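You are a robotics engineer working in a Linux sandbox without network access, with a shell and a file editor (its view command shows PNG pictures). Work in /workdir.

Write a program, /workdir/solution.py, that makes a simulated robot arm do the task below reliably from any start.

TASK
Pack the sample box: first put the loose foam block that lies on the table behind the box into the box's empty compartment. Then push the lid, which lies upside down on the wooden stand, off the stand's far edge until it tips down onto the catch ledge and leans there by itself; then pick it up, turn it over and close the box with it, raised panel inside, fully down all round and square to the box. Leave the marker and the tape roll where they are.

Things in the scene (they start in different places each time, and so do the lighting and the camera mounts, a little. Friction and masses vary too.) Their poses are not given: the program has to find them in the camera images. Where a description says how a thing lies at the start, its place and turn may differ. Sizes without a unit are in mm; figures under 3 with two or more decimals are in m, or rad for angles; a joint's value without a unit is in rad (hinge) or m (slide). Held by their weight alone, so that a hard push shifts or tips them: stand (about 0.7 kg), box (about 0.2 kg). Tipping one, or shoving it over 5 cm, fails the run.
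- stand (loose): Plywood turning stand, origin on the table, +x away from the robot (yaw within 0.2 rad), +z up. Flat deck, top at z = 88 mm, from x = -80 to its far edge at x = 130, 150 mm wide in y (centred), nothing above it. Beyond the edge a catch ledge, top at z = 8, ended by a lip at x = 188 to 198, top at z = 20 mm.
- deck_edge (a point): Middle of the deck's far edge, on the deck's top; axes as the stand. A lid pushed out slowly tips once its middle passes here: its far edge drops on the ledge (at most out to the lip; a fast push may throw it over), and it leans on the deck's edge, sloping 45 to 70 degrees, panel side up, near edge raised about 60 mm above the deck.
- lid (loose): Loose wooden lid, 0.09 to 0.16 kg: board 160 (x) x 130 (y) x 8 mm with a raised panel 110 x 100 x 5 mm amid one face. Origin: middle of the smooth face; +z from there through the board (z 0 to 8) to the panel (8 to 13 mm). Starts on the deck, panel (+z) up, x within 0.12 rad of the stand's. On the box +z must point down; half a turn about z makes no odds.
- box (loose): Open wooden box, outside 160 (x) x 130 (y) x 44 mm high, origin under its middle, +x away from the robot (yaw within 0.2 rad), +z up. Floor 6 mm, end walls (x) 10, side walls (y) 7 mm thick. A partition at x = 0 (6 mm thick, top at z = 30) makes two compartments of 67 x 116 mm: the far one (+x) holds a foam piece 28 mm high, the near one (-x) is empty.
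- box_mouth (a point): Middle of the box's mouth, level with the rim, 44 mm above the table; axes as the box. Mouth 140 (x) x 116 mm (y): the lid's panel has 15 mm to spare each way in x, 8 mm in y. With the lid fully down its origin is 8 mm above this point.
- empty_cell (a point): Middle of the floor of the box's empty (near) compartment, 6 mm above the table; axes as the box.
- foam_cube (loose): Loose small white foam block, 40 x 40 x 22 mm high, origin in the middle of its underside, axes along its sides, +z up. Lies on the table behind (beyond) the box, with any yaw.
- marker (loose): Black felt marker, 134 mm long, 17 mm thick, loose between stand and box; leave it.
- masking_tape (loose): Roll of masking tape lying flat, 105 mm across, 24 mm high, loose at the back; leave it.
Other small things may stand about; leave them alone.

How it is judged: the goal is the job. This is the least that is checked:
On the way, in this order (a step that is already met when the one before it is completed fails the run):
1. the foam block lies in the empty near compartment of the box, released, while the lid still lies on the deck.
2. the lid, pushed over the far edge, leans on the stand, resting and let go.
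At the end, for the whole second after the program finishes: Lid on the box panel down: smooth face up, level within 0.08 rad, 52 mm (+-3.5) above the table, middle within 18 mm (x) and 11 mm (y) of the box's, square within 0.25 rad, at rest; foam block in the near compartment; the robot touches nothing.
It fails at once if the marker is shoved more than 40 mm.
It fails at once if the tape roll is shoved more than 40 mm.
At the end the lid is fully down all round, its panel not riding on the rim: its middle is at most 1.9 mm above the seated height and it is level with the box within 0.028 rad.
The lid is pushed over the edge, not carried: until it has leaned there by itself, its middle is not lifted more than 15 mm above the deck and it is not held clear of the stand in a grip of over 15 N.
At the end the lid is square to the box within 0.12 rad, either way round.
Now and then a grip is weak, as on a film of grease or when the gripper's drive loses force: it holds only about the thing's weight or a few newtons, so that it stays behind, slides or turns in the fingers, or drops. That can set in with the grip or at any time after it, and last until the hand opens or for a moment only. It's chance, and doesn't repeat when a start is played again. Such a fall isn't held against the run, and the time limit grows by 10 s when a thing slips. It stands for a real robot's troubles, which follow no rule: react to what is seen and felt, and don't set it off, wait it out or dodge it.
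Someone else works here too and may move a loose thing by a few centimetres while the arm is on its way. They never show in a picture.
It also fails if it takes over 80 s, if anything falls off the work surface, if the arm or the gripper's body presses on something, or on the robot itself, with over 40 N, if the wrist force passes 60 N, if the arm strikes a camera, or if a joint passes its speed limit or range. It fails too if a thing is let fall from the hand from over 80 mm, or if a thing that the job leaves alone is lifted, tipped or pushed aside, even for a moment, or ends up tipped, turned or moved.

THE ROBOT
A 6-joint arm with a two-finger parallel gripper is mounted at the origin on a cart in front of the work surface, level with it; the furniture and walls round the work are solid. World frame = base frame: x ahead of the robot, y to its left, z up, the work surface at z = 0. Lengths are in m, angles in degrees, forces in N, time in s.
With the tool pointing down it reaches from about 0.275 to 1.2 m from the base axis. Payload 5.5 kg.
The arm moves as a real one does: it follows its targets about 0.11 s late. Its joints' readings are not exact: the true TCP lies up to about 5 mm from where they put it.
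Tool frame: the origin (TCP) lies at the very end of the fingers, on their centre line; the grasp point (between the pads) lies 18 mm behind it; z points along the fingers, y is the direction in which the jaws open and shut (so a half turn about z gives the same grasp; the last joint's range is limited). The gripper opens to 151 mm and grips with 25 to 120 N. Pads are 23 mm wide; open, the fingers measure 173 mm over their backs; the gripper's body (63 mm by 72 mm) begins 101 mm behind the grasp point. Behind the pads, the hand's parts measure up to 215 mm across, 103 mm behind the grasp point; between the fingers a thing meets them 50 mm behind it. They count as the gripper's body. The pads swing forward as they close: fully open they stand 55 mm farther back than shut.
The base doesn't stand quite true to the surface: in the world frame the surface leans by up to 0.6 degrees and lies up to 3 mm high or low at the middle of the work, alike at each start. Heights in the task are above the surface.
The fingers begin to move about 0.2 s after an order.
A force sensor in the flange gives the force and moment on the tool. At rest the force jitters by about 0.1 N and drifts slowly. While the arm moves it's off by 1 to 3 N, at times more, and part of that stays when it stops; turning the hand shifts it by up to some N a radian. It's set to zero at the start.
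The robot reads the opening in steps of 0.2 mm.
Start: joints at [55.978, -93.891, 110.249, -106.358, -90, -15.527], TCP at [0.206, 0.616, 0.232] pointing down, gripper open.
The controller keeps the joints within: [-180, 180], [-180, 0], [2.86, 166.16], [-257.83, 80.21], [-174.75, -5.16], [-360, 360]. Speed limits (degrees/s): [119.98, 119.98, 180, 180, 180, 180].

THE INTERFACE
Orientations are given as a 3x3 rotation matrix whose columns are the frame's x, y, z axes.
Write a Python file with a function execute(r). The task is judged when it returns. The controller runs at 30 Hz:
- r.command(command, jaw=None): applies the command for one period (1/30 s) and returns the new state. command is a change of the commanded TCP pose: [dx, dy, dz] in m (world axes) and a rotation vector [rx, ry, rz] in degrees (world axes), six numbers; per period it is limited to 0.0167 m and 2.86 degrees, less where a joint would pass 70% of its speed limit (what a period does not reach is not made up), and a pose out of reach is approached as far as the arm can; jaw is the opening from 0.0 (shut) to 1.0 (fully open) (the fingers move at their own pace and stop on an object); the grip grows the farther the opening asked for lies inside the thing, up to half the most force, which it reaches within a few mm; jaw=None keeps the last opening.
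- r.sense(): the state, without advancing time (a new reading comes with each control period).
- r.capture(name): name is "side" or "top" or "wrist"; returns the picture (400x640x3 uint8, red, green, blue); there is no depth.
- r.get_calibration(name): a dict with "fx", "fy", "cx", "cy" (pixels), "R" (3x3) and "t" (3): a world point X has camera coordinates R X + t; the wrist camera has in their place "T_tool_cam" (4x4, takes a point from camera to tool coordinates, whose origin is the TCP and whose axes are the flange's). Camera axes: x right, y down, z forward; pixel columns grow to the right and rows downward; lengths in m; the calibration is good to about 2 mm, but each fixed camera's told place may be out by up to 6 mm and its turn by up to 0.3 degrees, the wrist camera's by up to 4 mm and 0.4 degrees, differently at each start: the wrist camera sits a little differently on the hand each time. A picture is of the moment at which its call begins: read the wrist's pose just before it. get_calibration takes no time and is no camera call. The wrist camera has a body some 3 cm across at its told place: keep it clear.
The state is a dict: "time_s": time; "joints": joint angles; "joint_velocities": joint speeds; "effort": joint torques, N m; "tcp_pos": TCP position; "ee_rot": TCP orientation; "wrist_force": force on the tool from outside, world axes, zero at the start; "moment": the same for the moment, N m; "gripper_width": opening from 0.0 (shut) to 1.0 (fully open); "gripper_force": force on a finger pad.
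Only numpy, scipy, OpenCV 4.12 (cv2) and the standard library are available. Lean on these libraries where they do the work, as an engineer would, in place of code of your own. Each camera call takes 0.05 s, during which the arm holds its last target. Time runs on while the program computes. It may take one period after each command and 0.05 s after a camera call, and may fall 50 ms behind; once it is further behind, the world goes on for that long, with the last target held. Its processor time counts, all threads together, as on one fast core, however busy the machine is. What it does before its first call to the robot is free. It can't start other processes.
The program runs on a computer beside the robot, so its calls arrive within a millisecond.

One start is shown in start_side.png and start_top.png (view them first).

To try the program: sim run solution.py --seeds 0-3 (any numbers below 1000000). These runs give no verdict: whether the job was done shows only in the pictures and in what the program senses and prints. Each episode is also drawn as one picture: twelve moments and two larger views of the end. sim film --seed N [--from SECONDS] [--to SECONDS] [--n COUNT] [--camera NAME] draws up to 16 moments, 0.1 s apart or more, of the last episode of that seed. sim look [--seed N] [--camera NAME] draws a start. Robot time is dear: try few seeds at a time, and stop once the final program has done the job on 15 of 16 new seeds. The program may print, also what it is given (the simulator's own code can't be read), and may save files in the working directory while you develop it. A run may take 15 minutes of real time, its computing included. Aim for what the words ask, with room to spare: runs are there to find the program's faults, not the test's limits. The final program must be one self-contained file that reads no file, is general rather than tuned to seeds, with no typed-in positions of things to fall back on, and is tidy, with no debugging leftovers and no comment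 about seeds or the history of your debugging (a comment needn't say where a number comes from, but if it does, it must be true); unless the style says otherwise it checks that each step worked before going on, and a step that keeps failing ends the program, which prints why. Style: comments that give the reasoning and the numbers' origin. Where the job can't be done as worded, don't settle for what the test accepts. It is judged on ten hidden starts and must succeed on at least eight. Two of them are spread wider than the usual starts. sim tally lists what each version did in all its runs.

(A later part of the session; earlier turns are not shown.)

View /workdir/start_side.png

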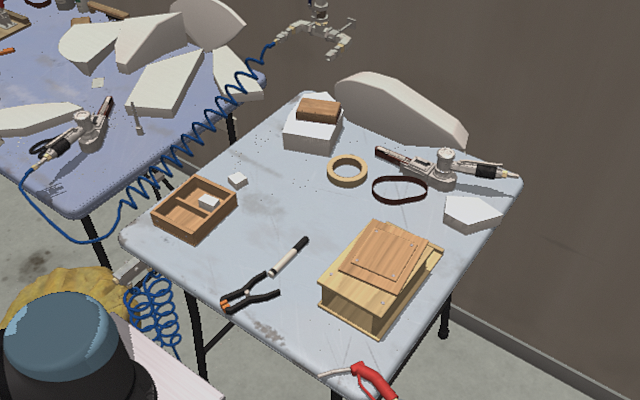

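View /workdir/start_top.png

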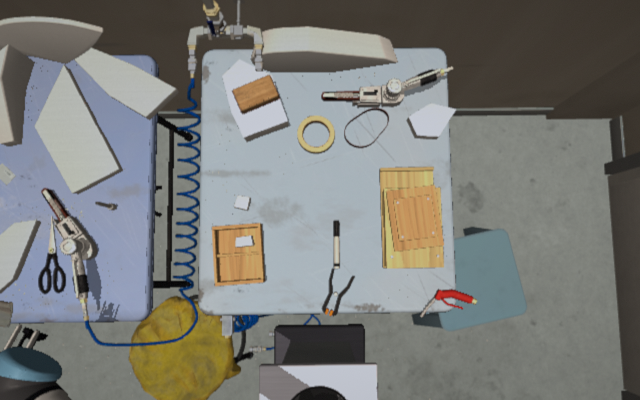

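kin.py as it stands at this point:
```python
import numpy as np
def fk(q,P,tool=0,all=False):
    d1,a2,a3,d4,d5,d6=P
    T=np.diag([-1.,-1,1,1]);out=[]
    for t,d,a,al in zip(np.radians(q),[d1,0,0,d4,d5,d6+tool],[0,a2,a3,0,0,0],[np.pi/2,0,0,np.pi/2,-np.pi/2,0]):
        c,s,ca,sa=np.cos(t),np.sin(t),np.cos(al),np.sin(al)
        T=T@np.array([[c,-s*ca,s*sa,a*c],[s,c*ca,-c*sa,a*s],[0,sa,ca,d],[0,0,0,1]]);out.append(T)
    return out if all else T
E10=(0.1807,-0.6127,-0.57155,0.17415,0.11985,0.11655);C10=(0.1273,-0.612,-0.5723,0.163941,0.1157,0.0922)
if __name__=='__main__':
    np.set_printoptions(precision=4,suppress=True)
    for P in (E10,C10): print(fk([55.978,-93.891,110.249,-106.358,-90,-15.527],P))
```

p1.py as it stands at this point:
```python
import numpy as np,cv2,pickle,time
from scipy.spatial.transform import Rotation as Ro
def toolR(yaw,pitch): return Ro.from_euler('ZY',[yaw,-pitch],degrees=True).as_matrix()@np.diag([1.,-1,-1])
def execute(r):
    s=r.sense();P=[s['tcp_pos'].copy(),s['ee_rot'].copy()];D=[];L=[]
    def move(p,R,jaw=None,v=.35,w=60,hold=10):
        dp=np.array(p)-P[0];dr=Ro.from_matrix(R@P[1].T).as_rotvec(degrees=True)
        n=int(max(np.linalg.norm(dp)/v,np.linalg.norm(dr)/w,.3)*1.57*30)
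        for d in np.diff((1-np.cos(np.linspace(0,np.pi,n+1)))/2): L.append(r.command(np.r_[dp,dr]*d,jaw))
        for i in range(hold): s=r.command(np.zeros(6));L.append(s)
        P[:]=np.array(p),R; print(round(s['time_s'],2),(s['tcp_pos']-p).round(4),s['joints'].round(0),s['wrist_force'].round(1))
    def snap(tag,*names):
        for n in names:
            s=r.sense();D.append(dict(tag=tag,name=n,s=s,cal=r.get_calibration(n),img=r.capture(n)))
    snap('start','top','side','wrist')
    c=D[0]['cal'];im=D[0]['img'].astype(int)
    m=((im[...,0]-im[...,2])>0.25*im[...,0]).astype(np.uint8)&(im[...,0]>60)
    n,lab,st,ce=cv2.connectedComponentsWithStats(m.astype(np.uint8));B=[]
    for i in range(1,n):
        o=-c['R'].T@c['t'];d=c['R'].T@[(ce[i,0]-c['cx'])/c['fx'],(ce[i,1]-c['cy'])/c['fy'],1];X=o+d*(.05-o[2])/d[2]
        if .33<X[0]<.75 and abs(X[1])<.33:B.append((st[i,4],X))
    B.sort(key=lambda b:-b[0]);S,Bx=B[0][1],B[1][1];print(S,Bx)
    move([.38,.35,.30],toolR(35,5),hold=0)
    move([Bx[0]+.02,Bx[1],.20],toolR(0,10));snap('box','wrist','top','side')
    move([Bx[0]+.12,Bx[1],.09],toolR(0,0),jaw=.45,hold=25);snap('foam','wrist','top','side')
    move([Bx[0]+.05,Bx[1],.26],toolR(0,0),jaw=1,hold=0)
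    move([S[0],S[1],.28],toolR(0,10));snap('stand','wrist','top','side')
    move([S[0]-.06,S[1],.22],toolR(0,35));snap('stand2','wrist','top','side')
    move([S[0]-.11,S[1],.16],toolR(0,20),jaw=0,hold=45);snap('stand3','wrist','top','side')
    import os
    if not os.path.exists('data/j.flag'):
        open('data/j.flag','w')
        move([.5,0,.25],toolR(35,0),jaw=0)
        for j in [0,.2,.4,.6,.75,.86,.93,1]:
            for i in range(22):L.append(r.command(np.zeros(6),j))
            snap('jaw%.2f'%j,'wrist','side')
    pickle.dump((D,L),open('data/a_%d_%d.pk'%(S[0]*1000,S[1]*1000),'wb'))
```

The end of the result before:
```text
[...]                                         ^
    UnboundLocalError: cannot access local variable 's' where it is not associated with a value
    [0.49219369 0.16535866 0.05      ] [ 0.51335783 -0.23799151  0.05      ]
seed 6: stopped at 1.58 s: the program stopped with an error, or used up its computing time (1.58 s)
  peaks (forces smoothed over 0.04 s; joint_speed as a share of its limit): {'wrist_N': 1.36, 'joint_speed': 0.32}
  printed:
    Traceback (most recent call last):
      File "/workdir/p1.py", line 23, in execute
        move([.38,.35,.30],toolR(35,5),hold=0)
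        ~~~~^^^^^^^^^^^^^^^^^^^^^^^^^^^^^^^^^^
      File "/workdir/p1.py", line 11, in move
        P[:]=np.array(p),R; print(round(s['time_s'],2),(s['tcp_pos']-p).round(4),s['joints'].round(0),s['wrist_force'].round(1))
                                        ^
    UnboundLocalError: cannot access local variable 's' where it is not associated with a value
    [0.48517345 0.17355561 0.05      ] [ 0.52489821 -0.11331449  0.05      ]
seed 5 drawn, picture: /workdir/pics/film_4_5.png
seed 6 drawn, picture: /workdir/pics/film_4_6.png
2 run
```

```bash
cd /workdir; sed -i 's/P\[:\]=np.array(p),R; print/s=r.sense();P[:]=np.array(p),R; print/' p1.py; sim run p1.py --seeds 5; ls data
```

```text
seed 5: ran (22.13 s)
  peaks (forces smoothed over 0.04 s; joint_speed as a share of its limit): {'wrist_N': 3.57, 'joint_speed': 0.47}
  printed:
    [0.49219369 0.16535866 0.05      ] [ 0.51335783 -0.23799151  0.05      ]
    1.58 [-0.0026  0.0042 -0.001 ] [  23. -113.  119. -101.  -89.  -13.] [ 2.5 -1.2  0.5]
    4.65 [-0. -0. -0.] [ -47. -106.  125. -117.  -83.  -46.] [ 2.9 -1.1  0.5]
    6.3 [ 0.  0. -0.] [ -35.  -85.  117. -122.  -90.  -35.] [ 4.  -1.7  0.1]
    7.25 [ 0.004  -0.0004 -0.0077] [ -39.  -98.  112. -104.  -90.  -39.] [ 3.4 -2.1  2.9]
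    9.42 [-0.  0. -0.] [  -1. -116.  124. -108.  -90.   -1.] [ 3.2 -1.5  0.8]
    10.53 [-0.  0.  0.] [  -2. -139.  150. -135.  -89.   -2.] [-0.2 -1.1  0.3]
    12.65 [ 0. -0. -0.] [  -2. -135.  147. -122.  -89.   -2.] [ 1.8 -1.2  0.5]
    14.17 [ 0. -0. -0.] [ -20. -110.  121. -101.  -90.  -55.] [ 2.2 -0.   0.2]
seed 5 drawn, picture: /workdir/pics/film_5_5.png
1 run
a_492_165.pk
j.flag
```

```bash
cd /workdir; sim run p1.py --seeds 6 | head -3; cat > v.py <<'E'
import pickle,cv2,numpy as np
D,L=pickle.load(open('data/a_492_165.pk','rb'))
def mont(I,k):
    I=I+[I[0]*0]*(-len(I)%k);return np.vstack([np.hstack(I[i:i+k]) for i in range(0,len(I),k)])[...,::-1]
cv2.imwrite('m.png',mont([d['img'] for d in D[3:18]],3))
cv2.imwrite('m2.png',mont([d['img'] for d in D[18:] if d['name']=='wrist']+[d['img'] for d in D[18:] if d['name']=='side'][::2],3))
print([(round(s['time_s'],2),round(s['gripper_width'],3),round(s['gripper_force'])) for s in L[290:380:3]])
print([(d['tag'],d['s']['gripper_width']) for d in D[18::2]])
E
python3 v.py
```

View /workdir/m.png

View /workdir/m2.png

```text
seed 6: ran (13.1 s)
  peaks (forces smoothed over 0.04 s; joint_speed as a share of its limit): {'wrist_N': 3.57, 'joint_speed': 0.46}
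  printed:
[(10.3, 0.999, 0), (10.4, 0.999, 0), (10.5, 0.999, 0), (10.75, 0.999, 0), (10.85, 0.999, 0), (10.95, 0.958, 0), (11.05, 0.875, 0), (11.15, 0.768, 0), (11.25, 0.64, 0), (11.35, 0.516, 0), (11.45, 0.41, 0), (11.55, 0.303, 0), (11.65, 0.198, 0), (11.75, 0.092, 0), (11.85, 0.001, 0), (11.95, 0.0, 0), (12.05, 0.0, 0), (12.15, -0.0, 0), (12.25, 0.0, 0), (12.35, 0.0, 0), (12.45, -0.0, 0), (12.55, 0.0, 0), (12.65, 0.0, 0), (12.9, -0.0, 0), (13.0, -0.0, 0), (13.1, -0.0, 0), (13.2, -0.0, 0), (13.3, -0.0, 0), (13.4, -0.0, 0), (13.5, 0.0, 0)]
[('jaw0.00', 0.0), ('jaw0.20', 0.19931034482758622), ('jaw0.40', 0.4000862068965518), ('jaw0.60', 0.599396551724138), ('jaw0.75', 0.750344827586207), ('jaw0.86', 0.8602586206896553), ('jaw0.93', 0.9306034482758623), ('jaw1.00', 0.9994827586206897)]
```

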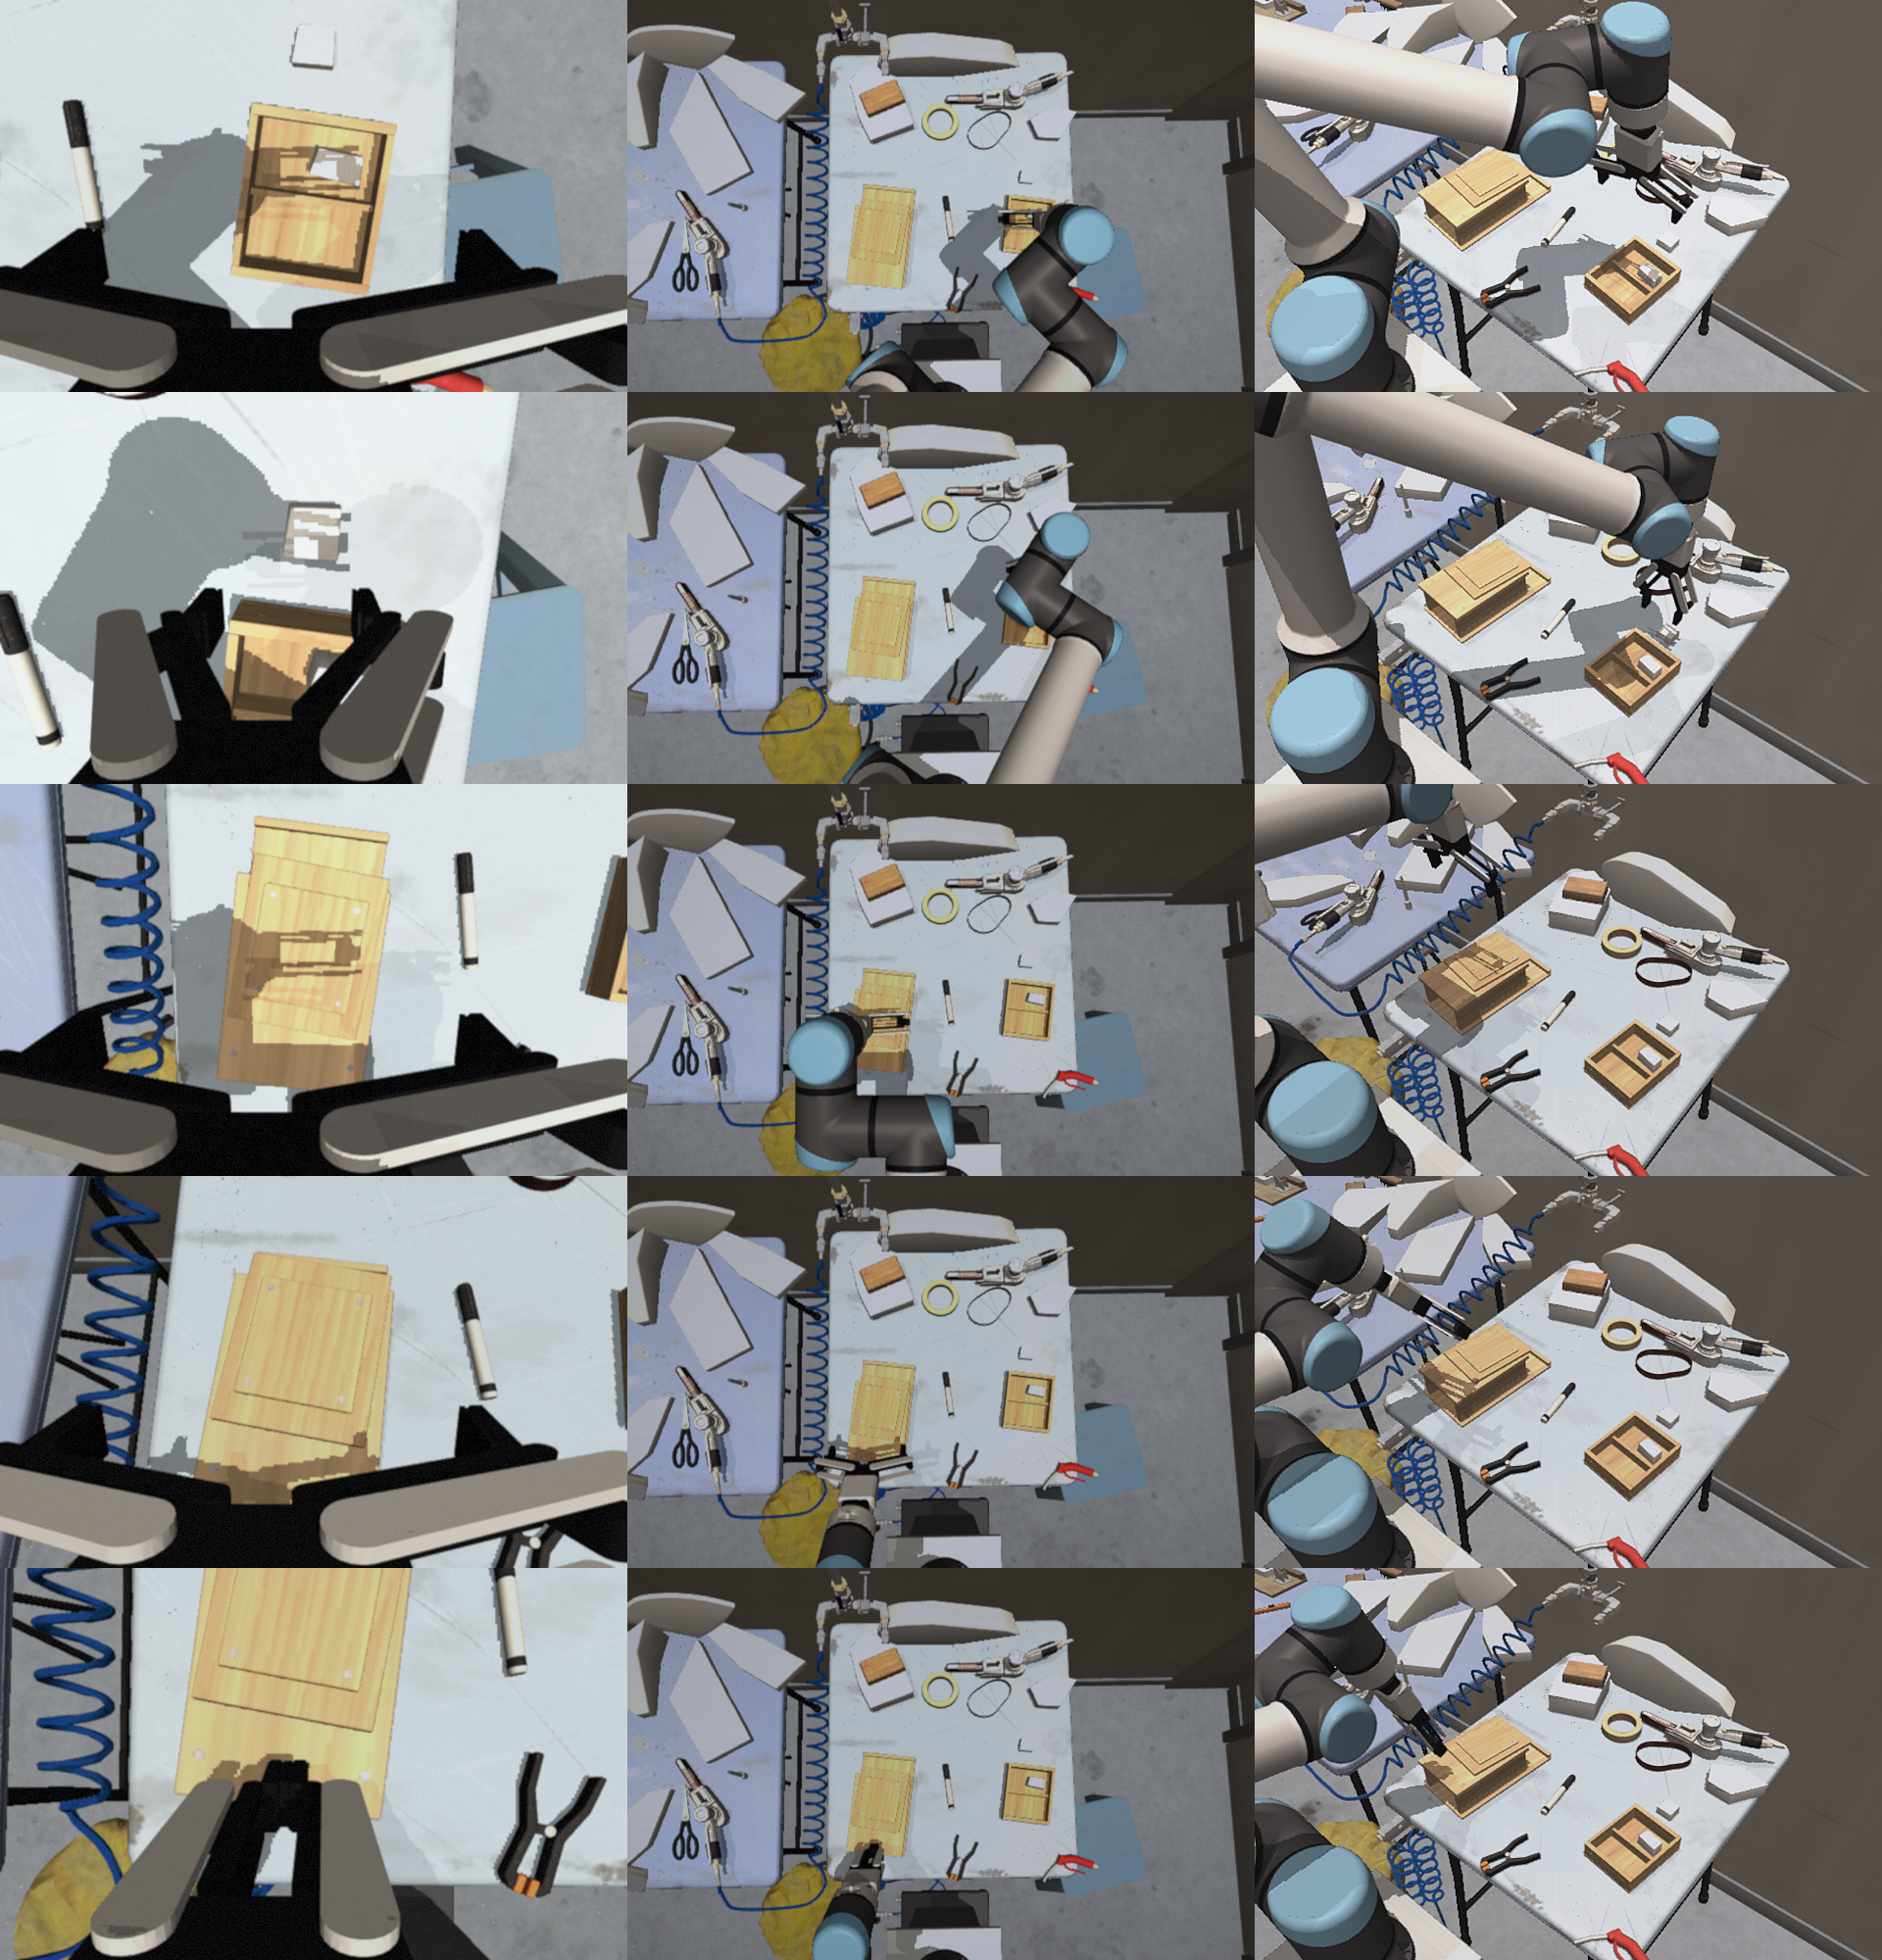

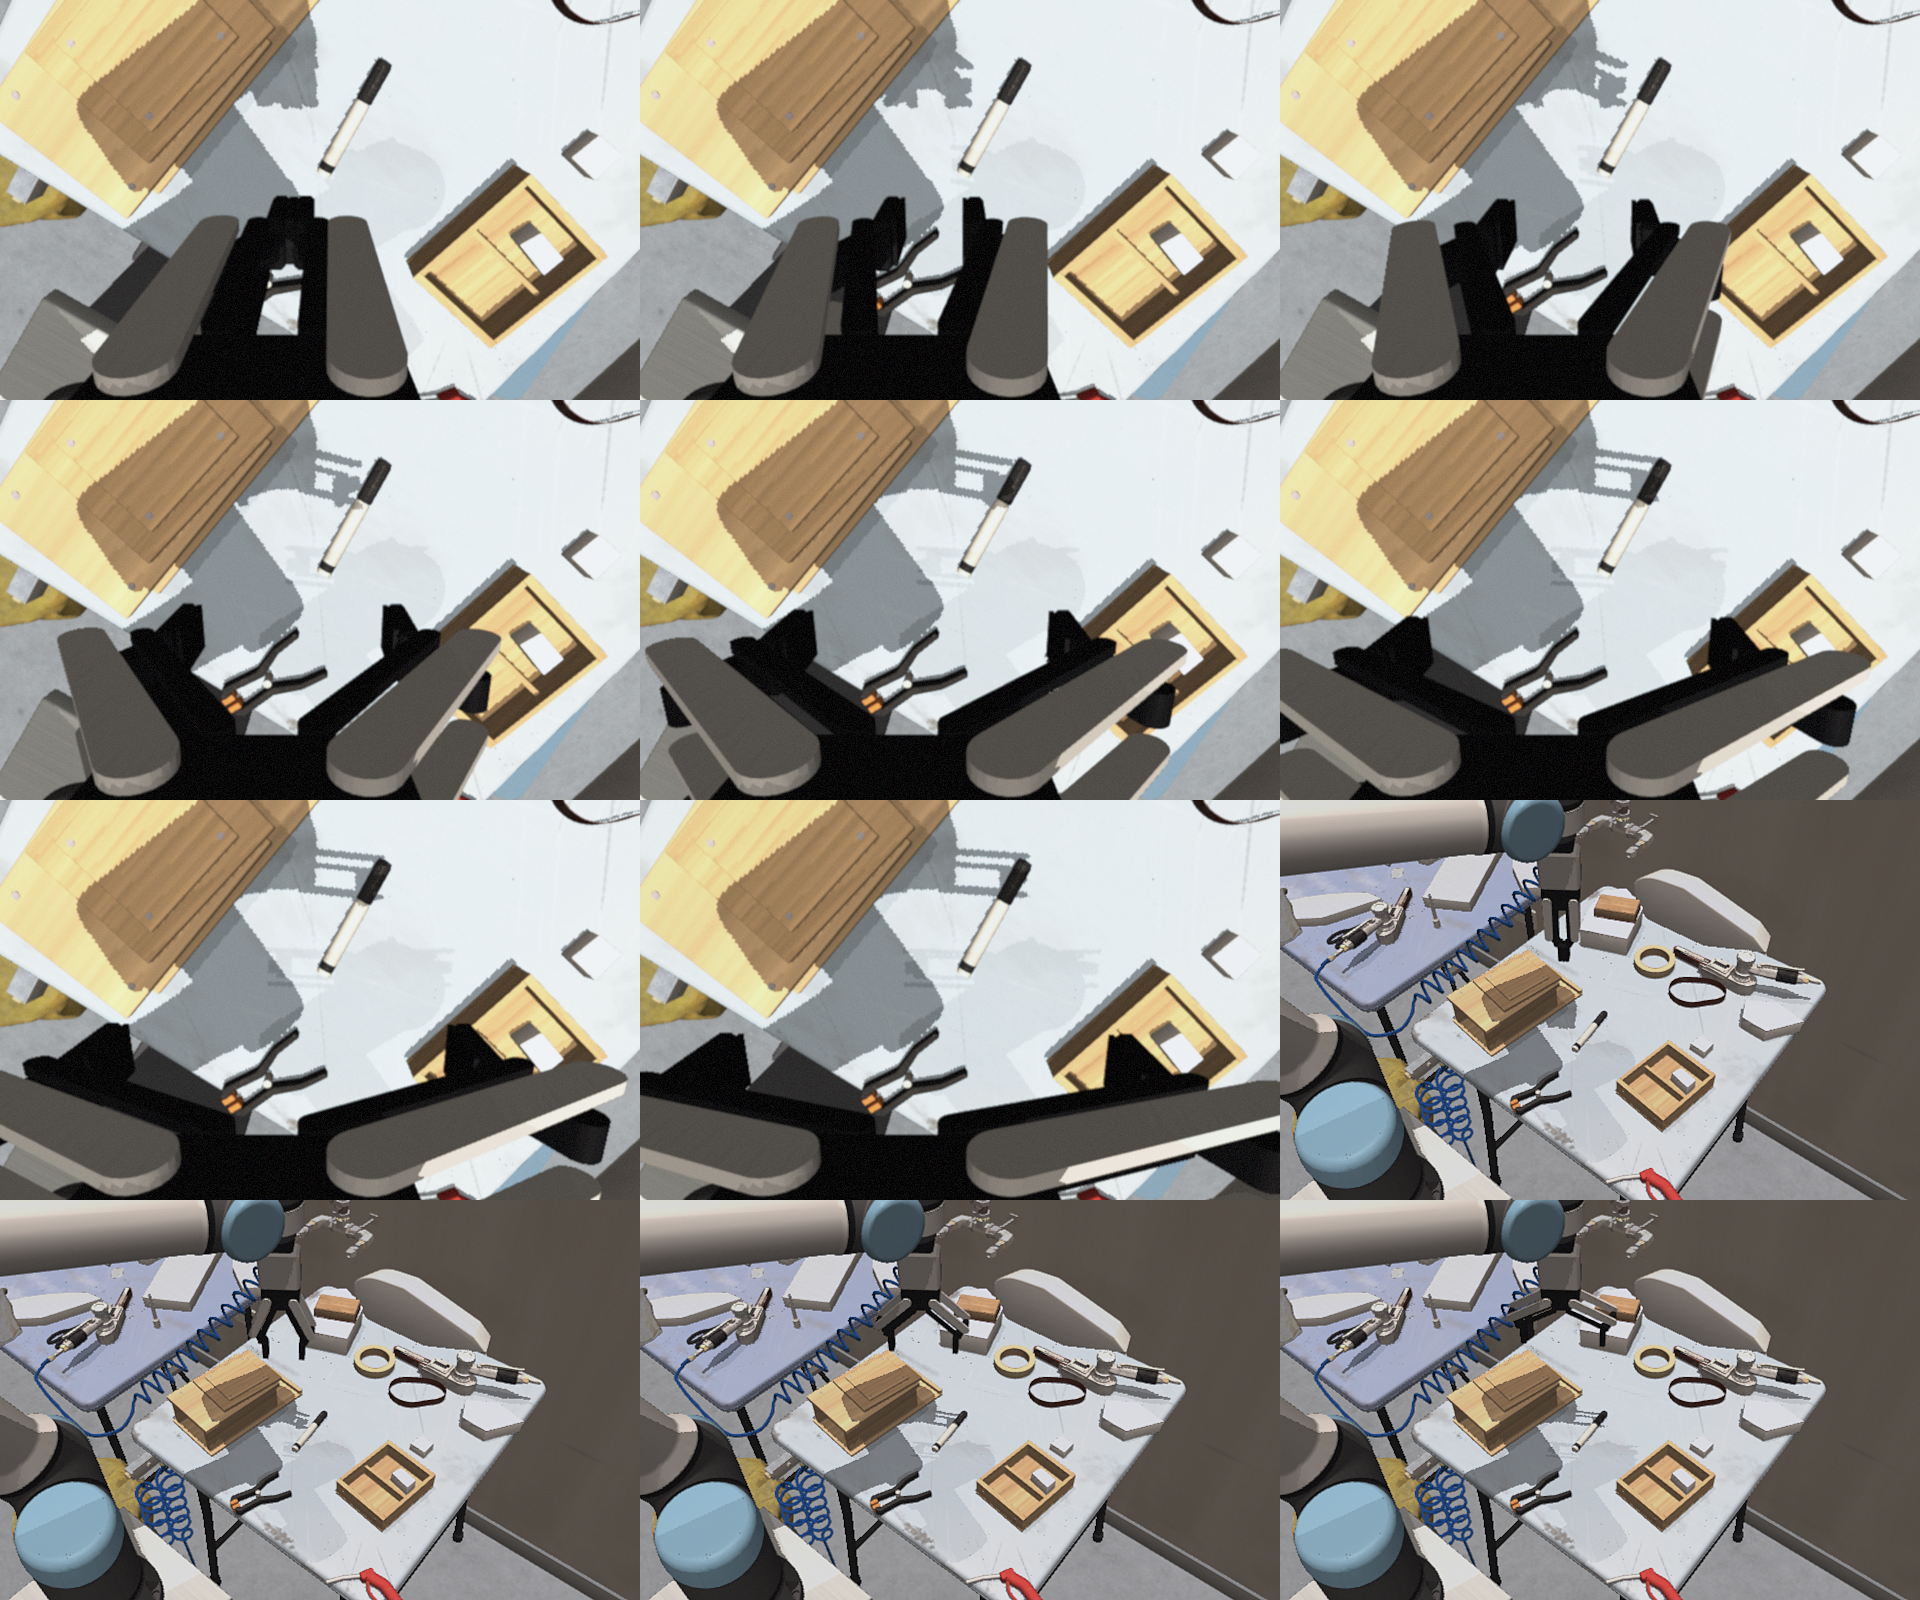

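```bash
cd /workdir; cat > v.py <<'E'
import pickle,cv2,numpy as np
np.set_printoptions(precision=4,suppress=True)
D,L=pickle.load(open('data/a_492_165.pk','rb'))
O=[]
for d in D[18::2]:
    c=d['cal'];T=np.linalg.inv(c['T_tool_cam']);w=d['s']['gripper_width']*.151
    sb=.0793-np.sqrt(.0793**2-w*w/4)
    for sg in(-1,1):
        P=np.array([[.0115,sg*w/2,-sb-.036],[.0115,sg*w/2,-sb],[.0115,sg*(w/2+.011),-sb],[.0115,sg*w/2,-sb],[-.0115,sg*w/2,-sb],[-.0115,sg*w/2,-sb-.036]])
        Q=P@T[:3,:3].T+T[:3,3];uv=Q[:,:2]/Q[:,2:]*c['fx']+[c['cx'],c['cy']]
        u0,v0=int(uv[1,0])-40,int(uv[1,1])-15
        im=(255*(d['img'][v0:v0+80,u0:u0+80,::-1]/255)**.5).astype(np.uint8);im=cv2.resize(im,None,fx=5,fy=5,interpolation=cv2.INTER_CUBIC)
        cv2.polylines(im,[((uv-[u0,v0]+.5)*5).astype(np.int32)],False,(0,0,255));O.append(im)
cv2.imwrite('m.png',np.vstack([np.hstack(O[i:i+4]) for i in range(0,16,4)]))
print(c)
import glob
for f in glob.glob('data/a_*'):
  D,L=pickle.load(open(f,'rb'))
  for d in D[:2]: print(-d['cal']['R'].T@d['cal']['t'])
  print(D[2]['cal'])
D,L=pickle.load(open('data/a_485_173.pk','rb'))
I=[d['img'][...,::-1] for d in D if d['name']=='wrist' or d['tag']=='start']
cv2.imwrite('m2.png',np.vstack([np.hstack(I[i:i+2]) for i in range(0,8,2)]))
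E
python3 v.py
```

View /workdir/m.png

View /workdir/m2.png

```text
{'fx': 440.11904156579675, 'fy': 440.11904156579675, 'cx': 320.70983002475816, 'cy': 203.88348028243726, 'T_tool_cam': array([[ 0.0003, -0.9532, -0.3023,  0.0804],
       [ 1.    ,  0.0004, -0.0003,  0.0149],
       [ 0.0004, -0.3023,  0.9532, -0.2227],
       [ 0.    ,  0.    ,  0.    ,  1.    ]])}
[ 0.425  -0.0306  1.4106]
[-0.1634 -0.6001  1.027 ]
{'fx': 440.11904156579675, 'fy': 440.11904156579675, 'cx': 320.70983002475816, 'cy': 203.88348028243726, 'T_tool_cam': array([[ 0.0003, -0.9532, -0.3023,  0.0804],
       [ 1.    ,  0.0004, -0.0003,  0.0149],
       [ 0.0004, -0.3023,  0.9532, -0.2227],
       [ 0.    ,  0.    ,  0.    ,  1.    ]])}
[ 0.4172 -0.0119  1.4096]
[-0.1376 -0.6003  1.0121]
{'fx': 440.11904156579675, 'fy': 440.11904156579675, 'cx': 320.70983002475816, 'cy': 203.88348028243726, 'T_tool_cam': array([[ 0.0003, -0.9532, -0.3023,  0.0804],
       [ 1.    ,  0.0004, -0.0003,  0.0149],
       [ 0.0004, -0.3023,  0.9532, -0.2227],
       [ 0.    ,  0.    ,  0.    ,  1.    ]])}
```

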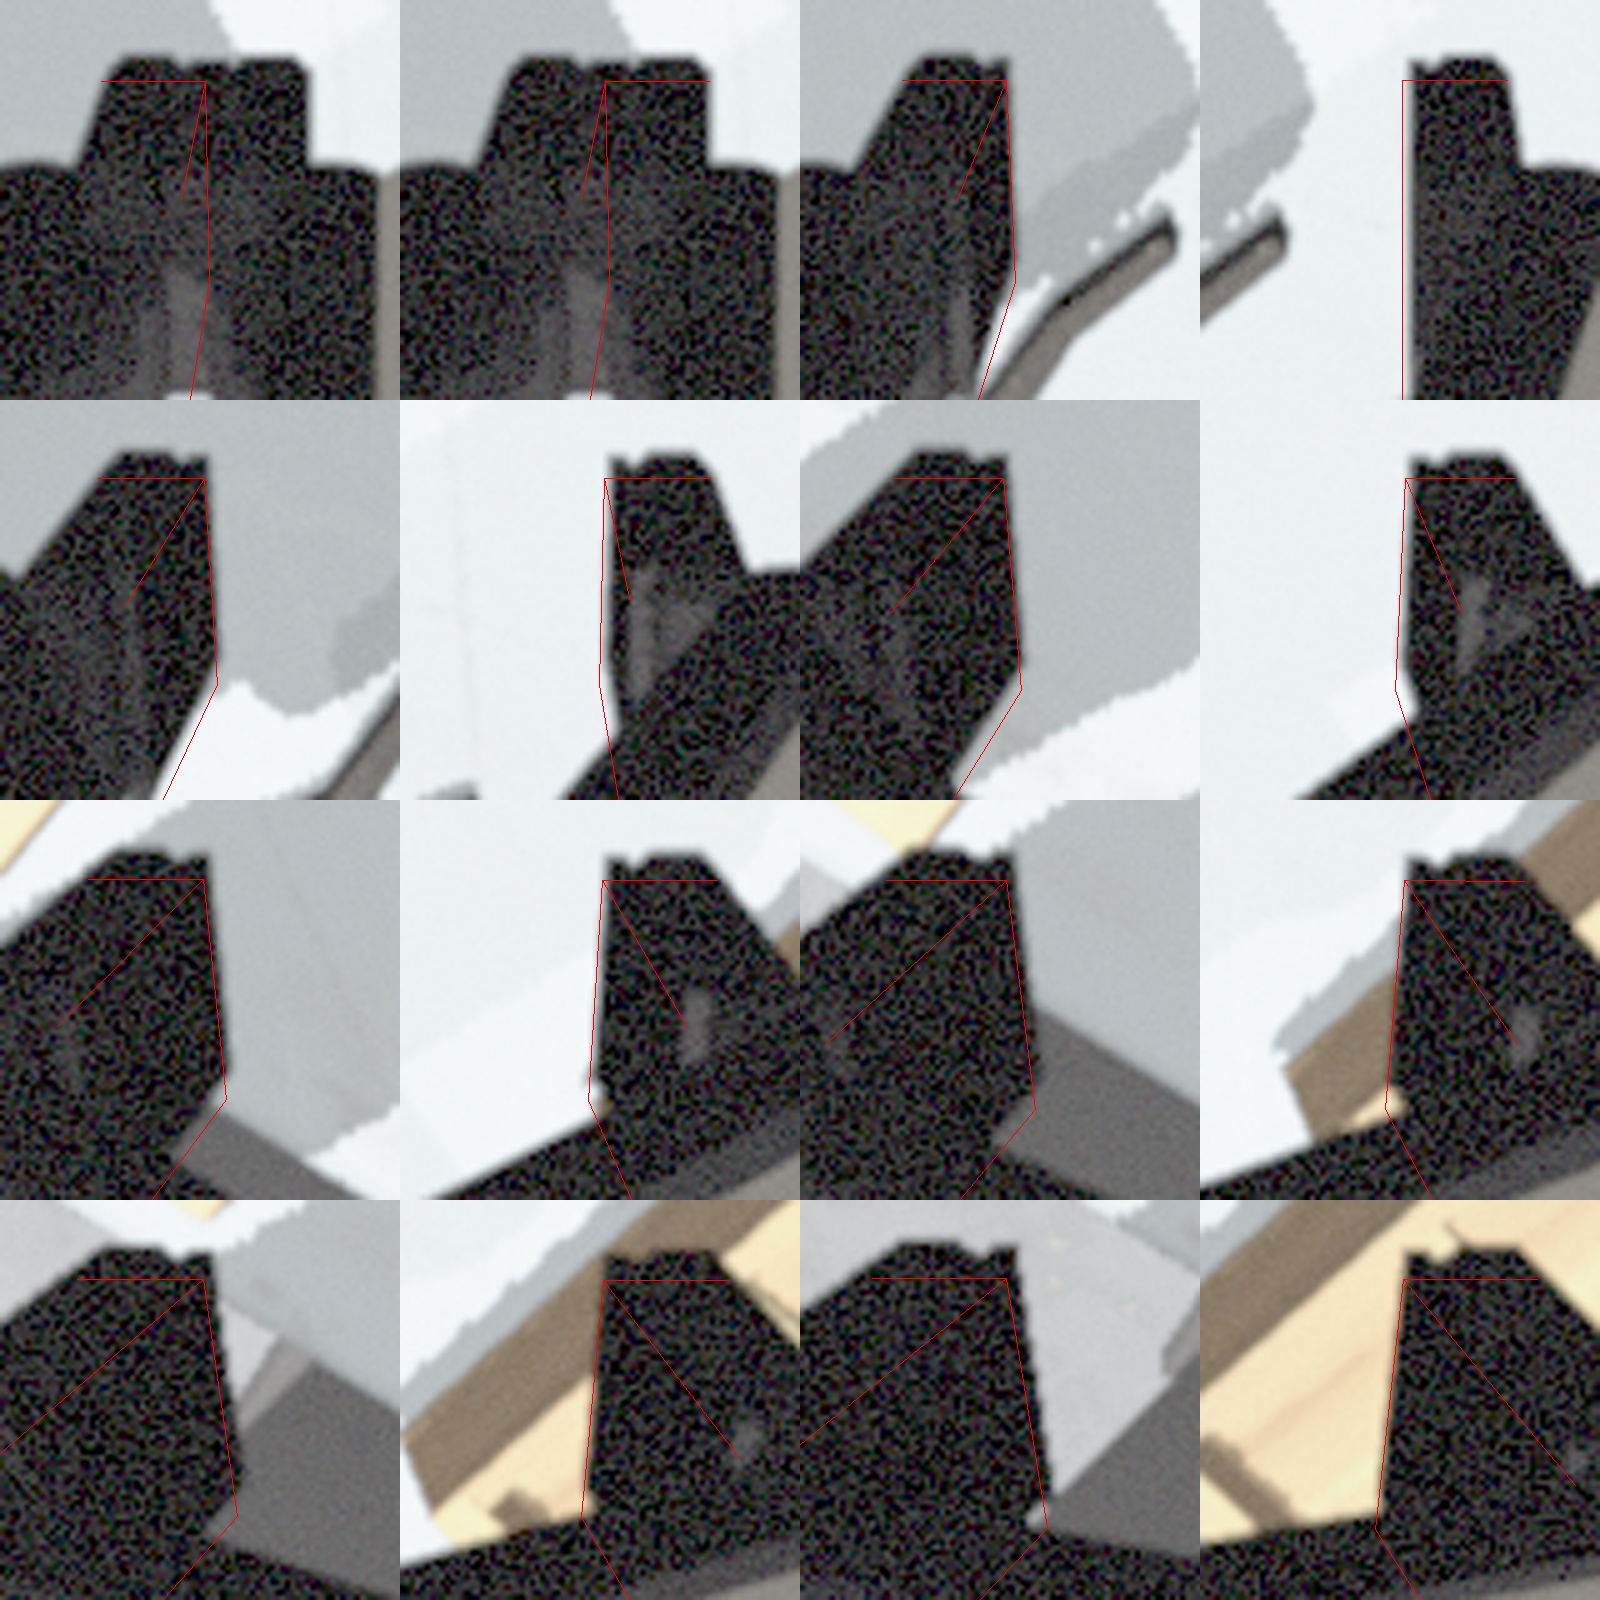

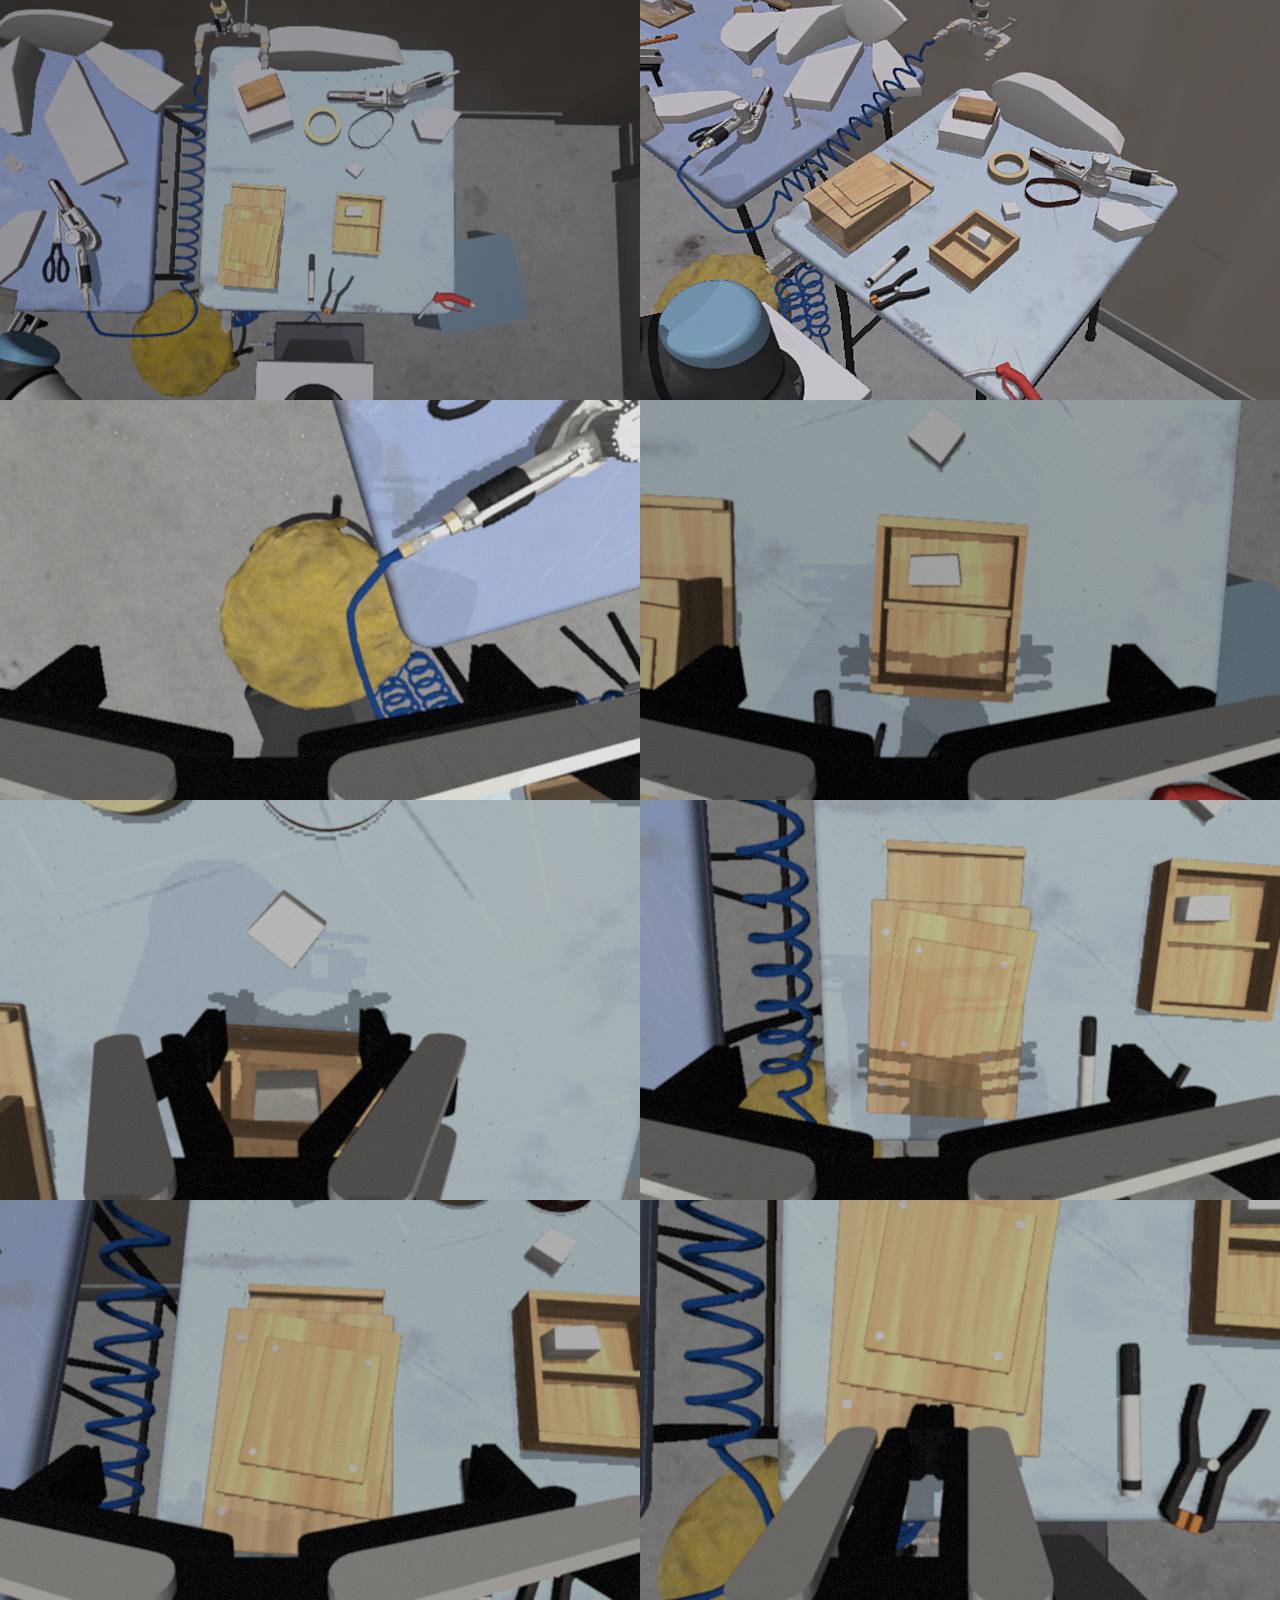

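```bash
cd /workdir; cat > v.py <<'E'
import pickle,cv2,numpy as np
from kin import *
from scipy.optimize import least_squares
from scipy.spatial.transform import Rotation as Ro
np.set_printoptions(precision=4,suppress=True,linewidth=150)
D,L=pickle.load(open('data/a_485_173.pk','rb'))
for s in L[::90]:
    T=fk(s['joints'],E10);print(T[:3,:3].T@(s['tcp_pos']-T[:3,3]),Ro.from_matrix(T[:3,:3].T@s['ee_rot']).as_rotvec(degrees=True))
Z=Ro.from_matrix(T[:3,:3].T@s['ee_rot']).as_matrix()
def ik(p,R):
    def f(q):
        T=fk(q,E10,.2825);return np.r_[T[:3,3]-p,.3*Ro.from_matrix(T[:3,:3]@Z@R.T).as_rotvec()]
    r=least_squares(f,[-20,-90,140,-190,-90,0]);return r.x,r.cost
for x in(.52,.58,.66):
  for y,yaw in((.1,-11),(.1,11),(-.1,-11),(-.1,11),(.2,0),(-.25,0)):
    o=[]
    for e in(20,25,30,35,40):
        q,c=ik(np.array([x,y,.11]),Ro.from_euler('ZY',[yaw,e-90],degrees=True).as_matrix()@np.diag([1,-1,-1]))
        R=Ro.from_euler('ZY',[yaw,e-90],degrees=True).as_matrix()@np.diag([1,-1,-1]);q,c=ik(np.array([x,y,.118])+R[:,2]*.046,R)
        o.append('%d:%s%s'%(e,q[[0,2,3,4]].round().astype(int),'!' if c>1e-8 else ''))
    print(x,y,yaw,*o)
def ray(c,u,v): return -c['R'].T@c['t'],c['R'].T@[(u-c['cx'])/c['fx'],(v-c['cy'])/c['fy'],1]
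def tri(a,b):
    (o,d),(p,e)=ray(D[0]['cal'],*a),ray(D[1]['cal'],*b);t=np.linalg.lstsq(np.c_[d,-e],p-o,rcond=None)[0];return o+d*t[0],p+e*t[1]
print('white',tri((251,137),(299,118)),tri((293,121),(345,126)),'wood',tri((246,109),(313,105)),'slab',tri((315,37),(392,83)),'sander',tri((399,88),(460,153)),'fitting',tri((265,66),(361,57)))
O=[]
for k,z in((9,.101),(12,.101),(9,.088)):
    d=D[k];c=d['cal'];T=np.eye(4);T[:3,:3]=d['s']['ee_rot'];T[:3,3]=d['s']['tcp_pos'];M=np.linalg.inv(T@c['T_tool_cam'])
    K=np.array([[c['fx'],0,c['cx']],[0,c['fy'],c['cy']],[0,0,1]])
    H=K@M[:3]@np.array([[0,-1/3000,.64],[-1/3000,0,.28],[0,0,z],[0,0,1]])
    O.append(cv2.warpPerspective(d['img'],H,(600,900),flags=cv2.WARP_INVERSE_MAP|cv2.INTER_CUBIC))
cv2.imwrite('m.png',np.hstack(O)[...,::-1])
E
python3 v.py
```

View /workdir/m.png

```text
[0.     0.0004 0.2825] [  0.   0. -90.]
[-0.0001  0.0004  0.2824] [  0.   0. -90.]
[-0.      0.0004  0.2824] [ -0.  -0. -90.]
[0.0001 0.0001 0.2823] [ -0.  -0. -90.]
0.52 0.1 -11 20:[  -3  166 -279  -97] 25:[  -4  166 -263  -97] 30:[  -4  166 -245  -96] 35:[  -5  165 -227  -95] 40:[  -5  163 -211  -94]
0.52 0.1 11 20:[-51 181 -34 -34] 25:[ -45  180 -327  -41]! 30:[ -40  175 -241  -47] 35:[ -36  171 -210  -53] 40:[ -31  168 -193  -59]
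0.52 -0.1 -11 20:[ -72  181 -400  -34] 25:[ -67  180 -328  -42]! 30:[ -62  175 -241  -48] 35:[ -57  171 -211  -54] 40:[ -53  168 -194  -59]
0.52 -0.1 11 20:[ -83  170 -135  -20] 25:[ -80  169 -143  -25] 30:[ -76  168 -148  -30] 35:[ -71  165 -150  -36] 40:[ -67  163 -151  -42]
0.52 0.2 0 20:[   7  163 -272  -97] 25:[   7  164 -258  -96] 30:[   7  163 -242  -96] 35:[   6  162 -226  -95] 40:[   6  161 -211  -94]
0.52 -0.25 0 20:[ -87  166 -182  -20] 25:[ -84  165 -177  -26] 30:[ -81  163 -172  -31] 35:[ -78  160 -167  -37] 40:[ -75  158 -163  -42]
0.58 0.1 -11 20:[  -2  160 -265  -98] 25:[  -3  160 -252  -97] 30:[  -3  160 -238  -97] 35:[  -4  159 -224  -96] 40:[  -4  157 -210  -95]
0.58 0.1 11 20:[ -34  167 -273  -48] 25:[ -32  167 -254  -52] 30:[ -30  166 -234  -56] 35:[ -27  164 -217  -60] 40:[ -24  161 -202  -64]
0.58 -0.1 -11 20:[ -51  166 -274  -53] 25:[ -49  167 -256  -56] 30:[ -46  166 -237  -60] 35:[ -44  164 -219  -63] 40:[ -42  161 -205  -67]
0.58 -0.1 11 20:[ -68  167 -217  -23] 25:[ -65  166 -203  -28] 30:[ -62  164 -191  -34] 35:[ -59  161 -182  -40] 40:[ -56  158 -175  -45]
0.58 0.2 0 20:[   6  158 -262  -95] 25:[   6  158 -250  -95] 30:[   5  158 -236  -95] 35:[   5  157 -223  -94] 40:[   5  155 -210  -94]
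0.58 -0.25 0 20:[ -75  160 -220  -25] 25:[ -73  159 -207  -30] 30:[ -70  158 -196  -35] 35:[ -68  156 -186  -41] 40:[ -65  154 -178  -46]
0.66 0.1 -11 20:[  -2  152 -254  -99] 25:[  -2  152 -243  -98] 30:[  -3  152 -231  -97] 35:[  -3  151 -220  -97] 40:[  -3  149 -208  -96]
0.66 0.1 11 20:[ -25  157 -256  -57] 25:[ -24  157 -243  -59] 30:[ -22  156 -229  -62] 35:[ -21  154 -216  -65] 40:[ -19  152 -204  -67]
0.66 -0.1 -11 20:[ -37  156 -258  -65] 25:[ -36  156 -245  -67] 30:[ -35  156 -232  -69] 35:[ -34  154 -219  -71] 40:[ -33  152 -207  -73]
0.66 -0.1 11 20:[ -54  156 -234  -32] 25:[ -52  156 -220  -36] 30:[ -50  155 -208  -41] 35:[ -48  153 -197  -46] 40:[ -45  151 -187  -50]
0.66 0.2 0 20:[   4  150 -253  -94] 25:[   4  151 -242  -94] 30:[   4  150 -231  -94] 35:[   4  149 -219  -93] 40:[   4  148 -208  -93]
0.66 -0.25 0 20:[ -62  151 -232  -34] 25:[ -61  151 -219  -38] 30:[ -59  150 -208  -42] 35:[ -57  148 -197  -47] 40:[ -55  146 -188  -51]
white (array([0.7401, 0.1741, 0.132 ]), array([0.7434, 0.1705, 0.1322])) (array([0.7852, 0.0663, 0.1324]), array([0.7902, 0.0604, 0.1333])) wood (array([0.8181, 0.1923, 0.1203]), array([0.8217, 0.1883, 0.1207])) slab (array([0.9903, 0.0131, 0.1877]), array([0.9659, 0.0424, 0.1774])) sander (array([ 0.881 , -0.2094,  0.1316]), array([ 0.8823, -0.2113,  0.1323])) fitting (array([0.8838, 0.1282, 0.255 ]), array([0.9035, 0.1031, 0.2594]))
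```

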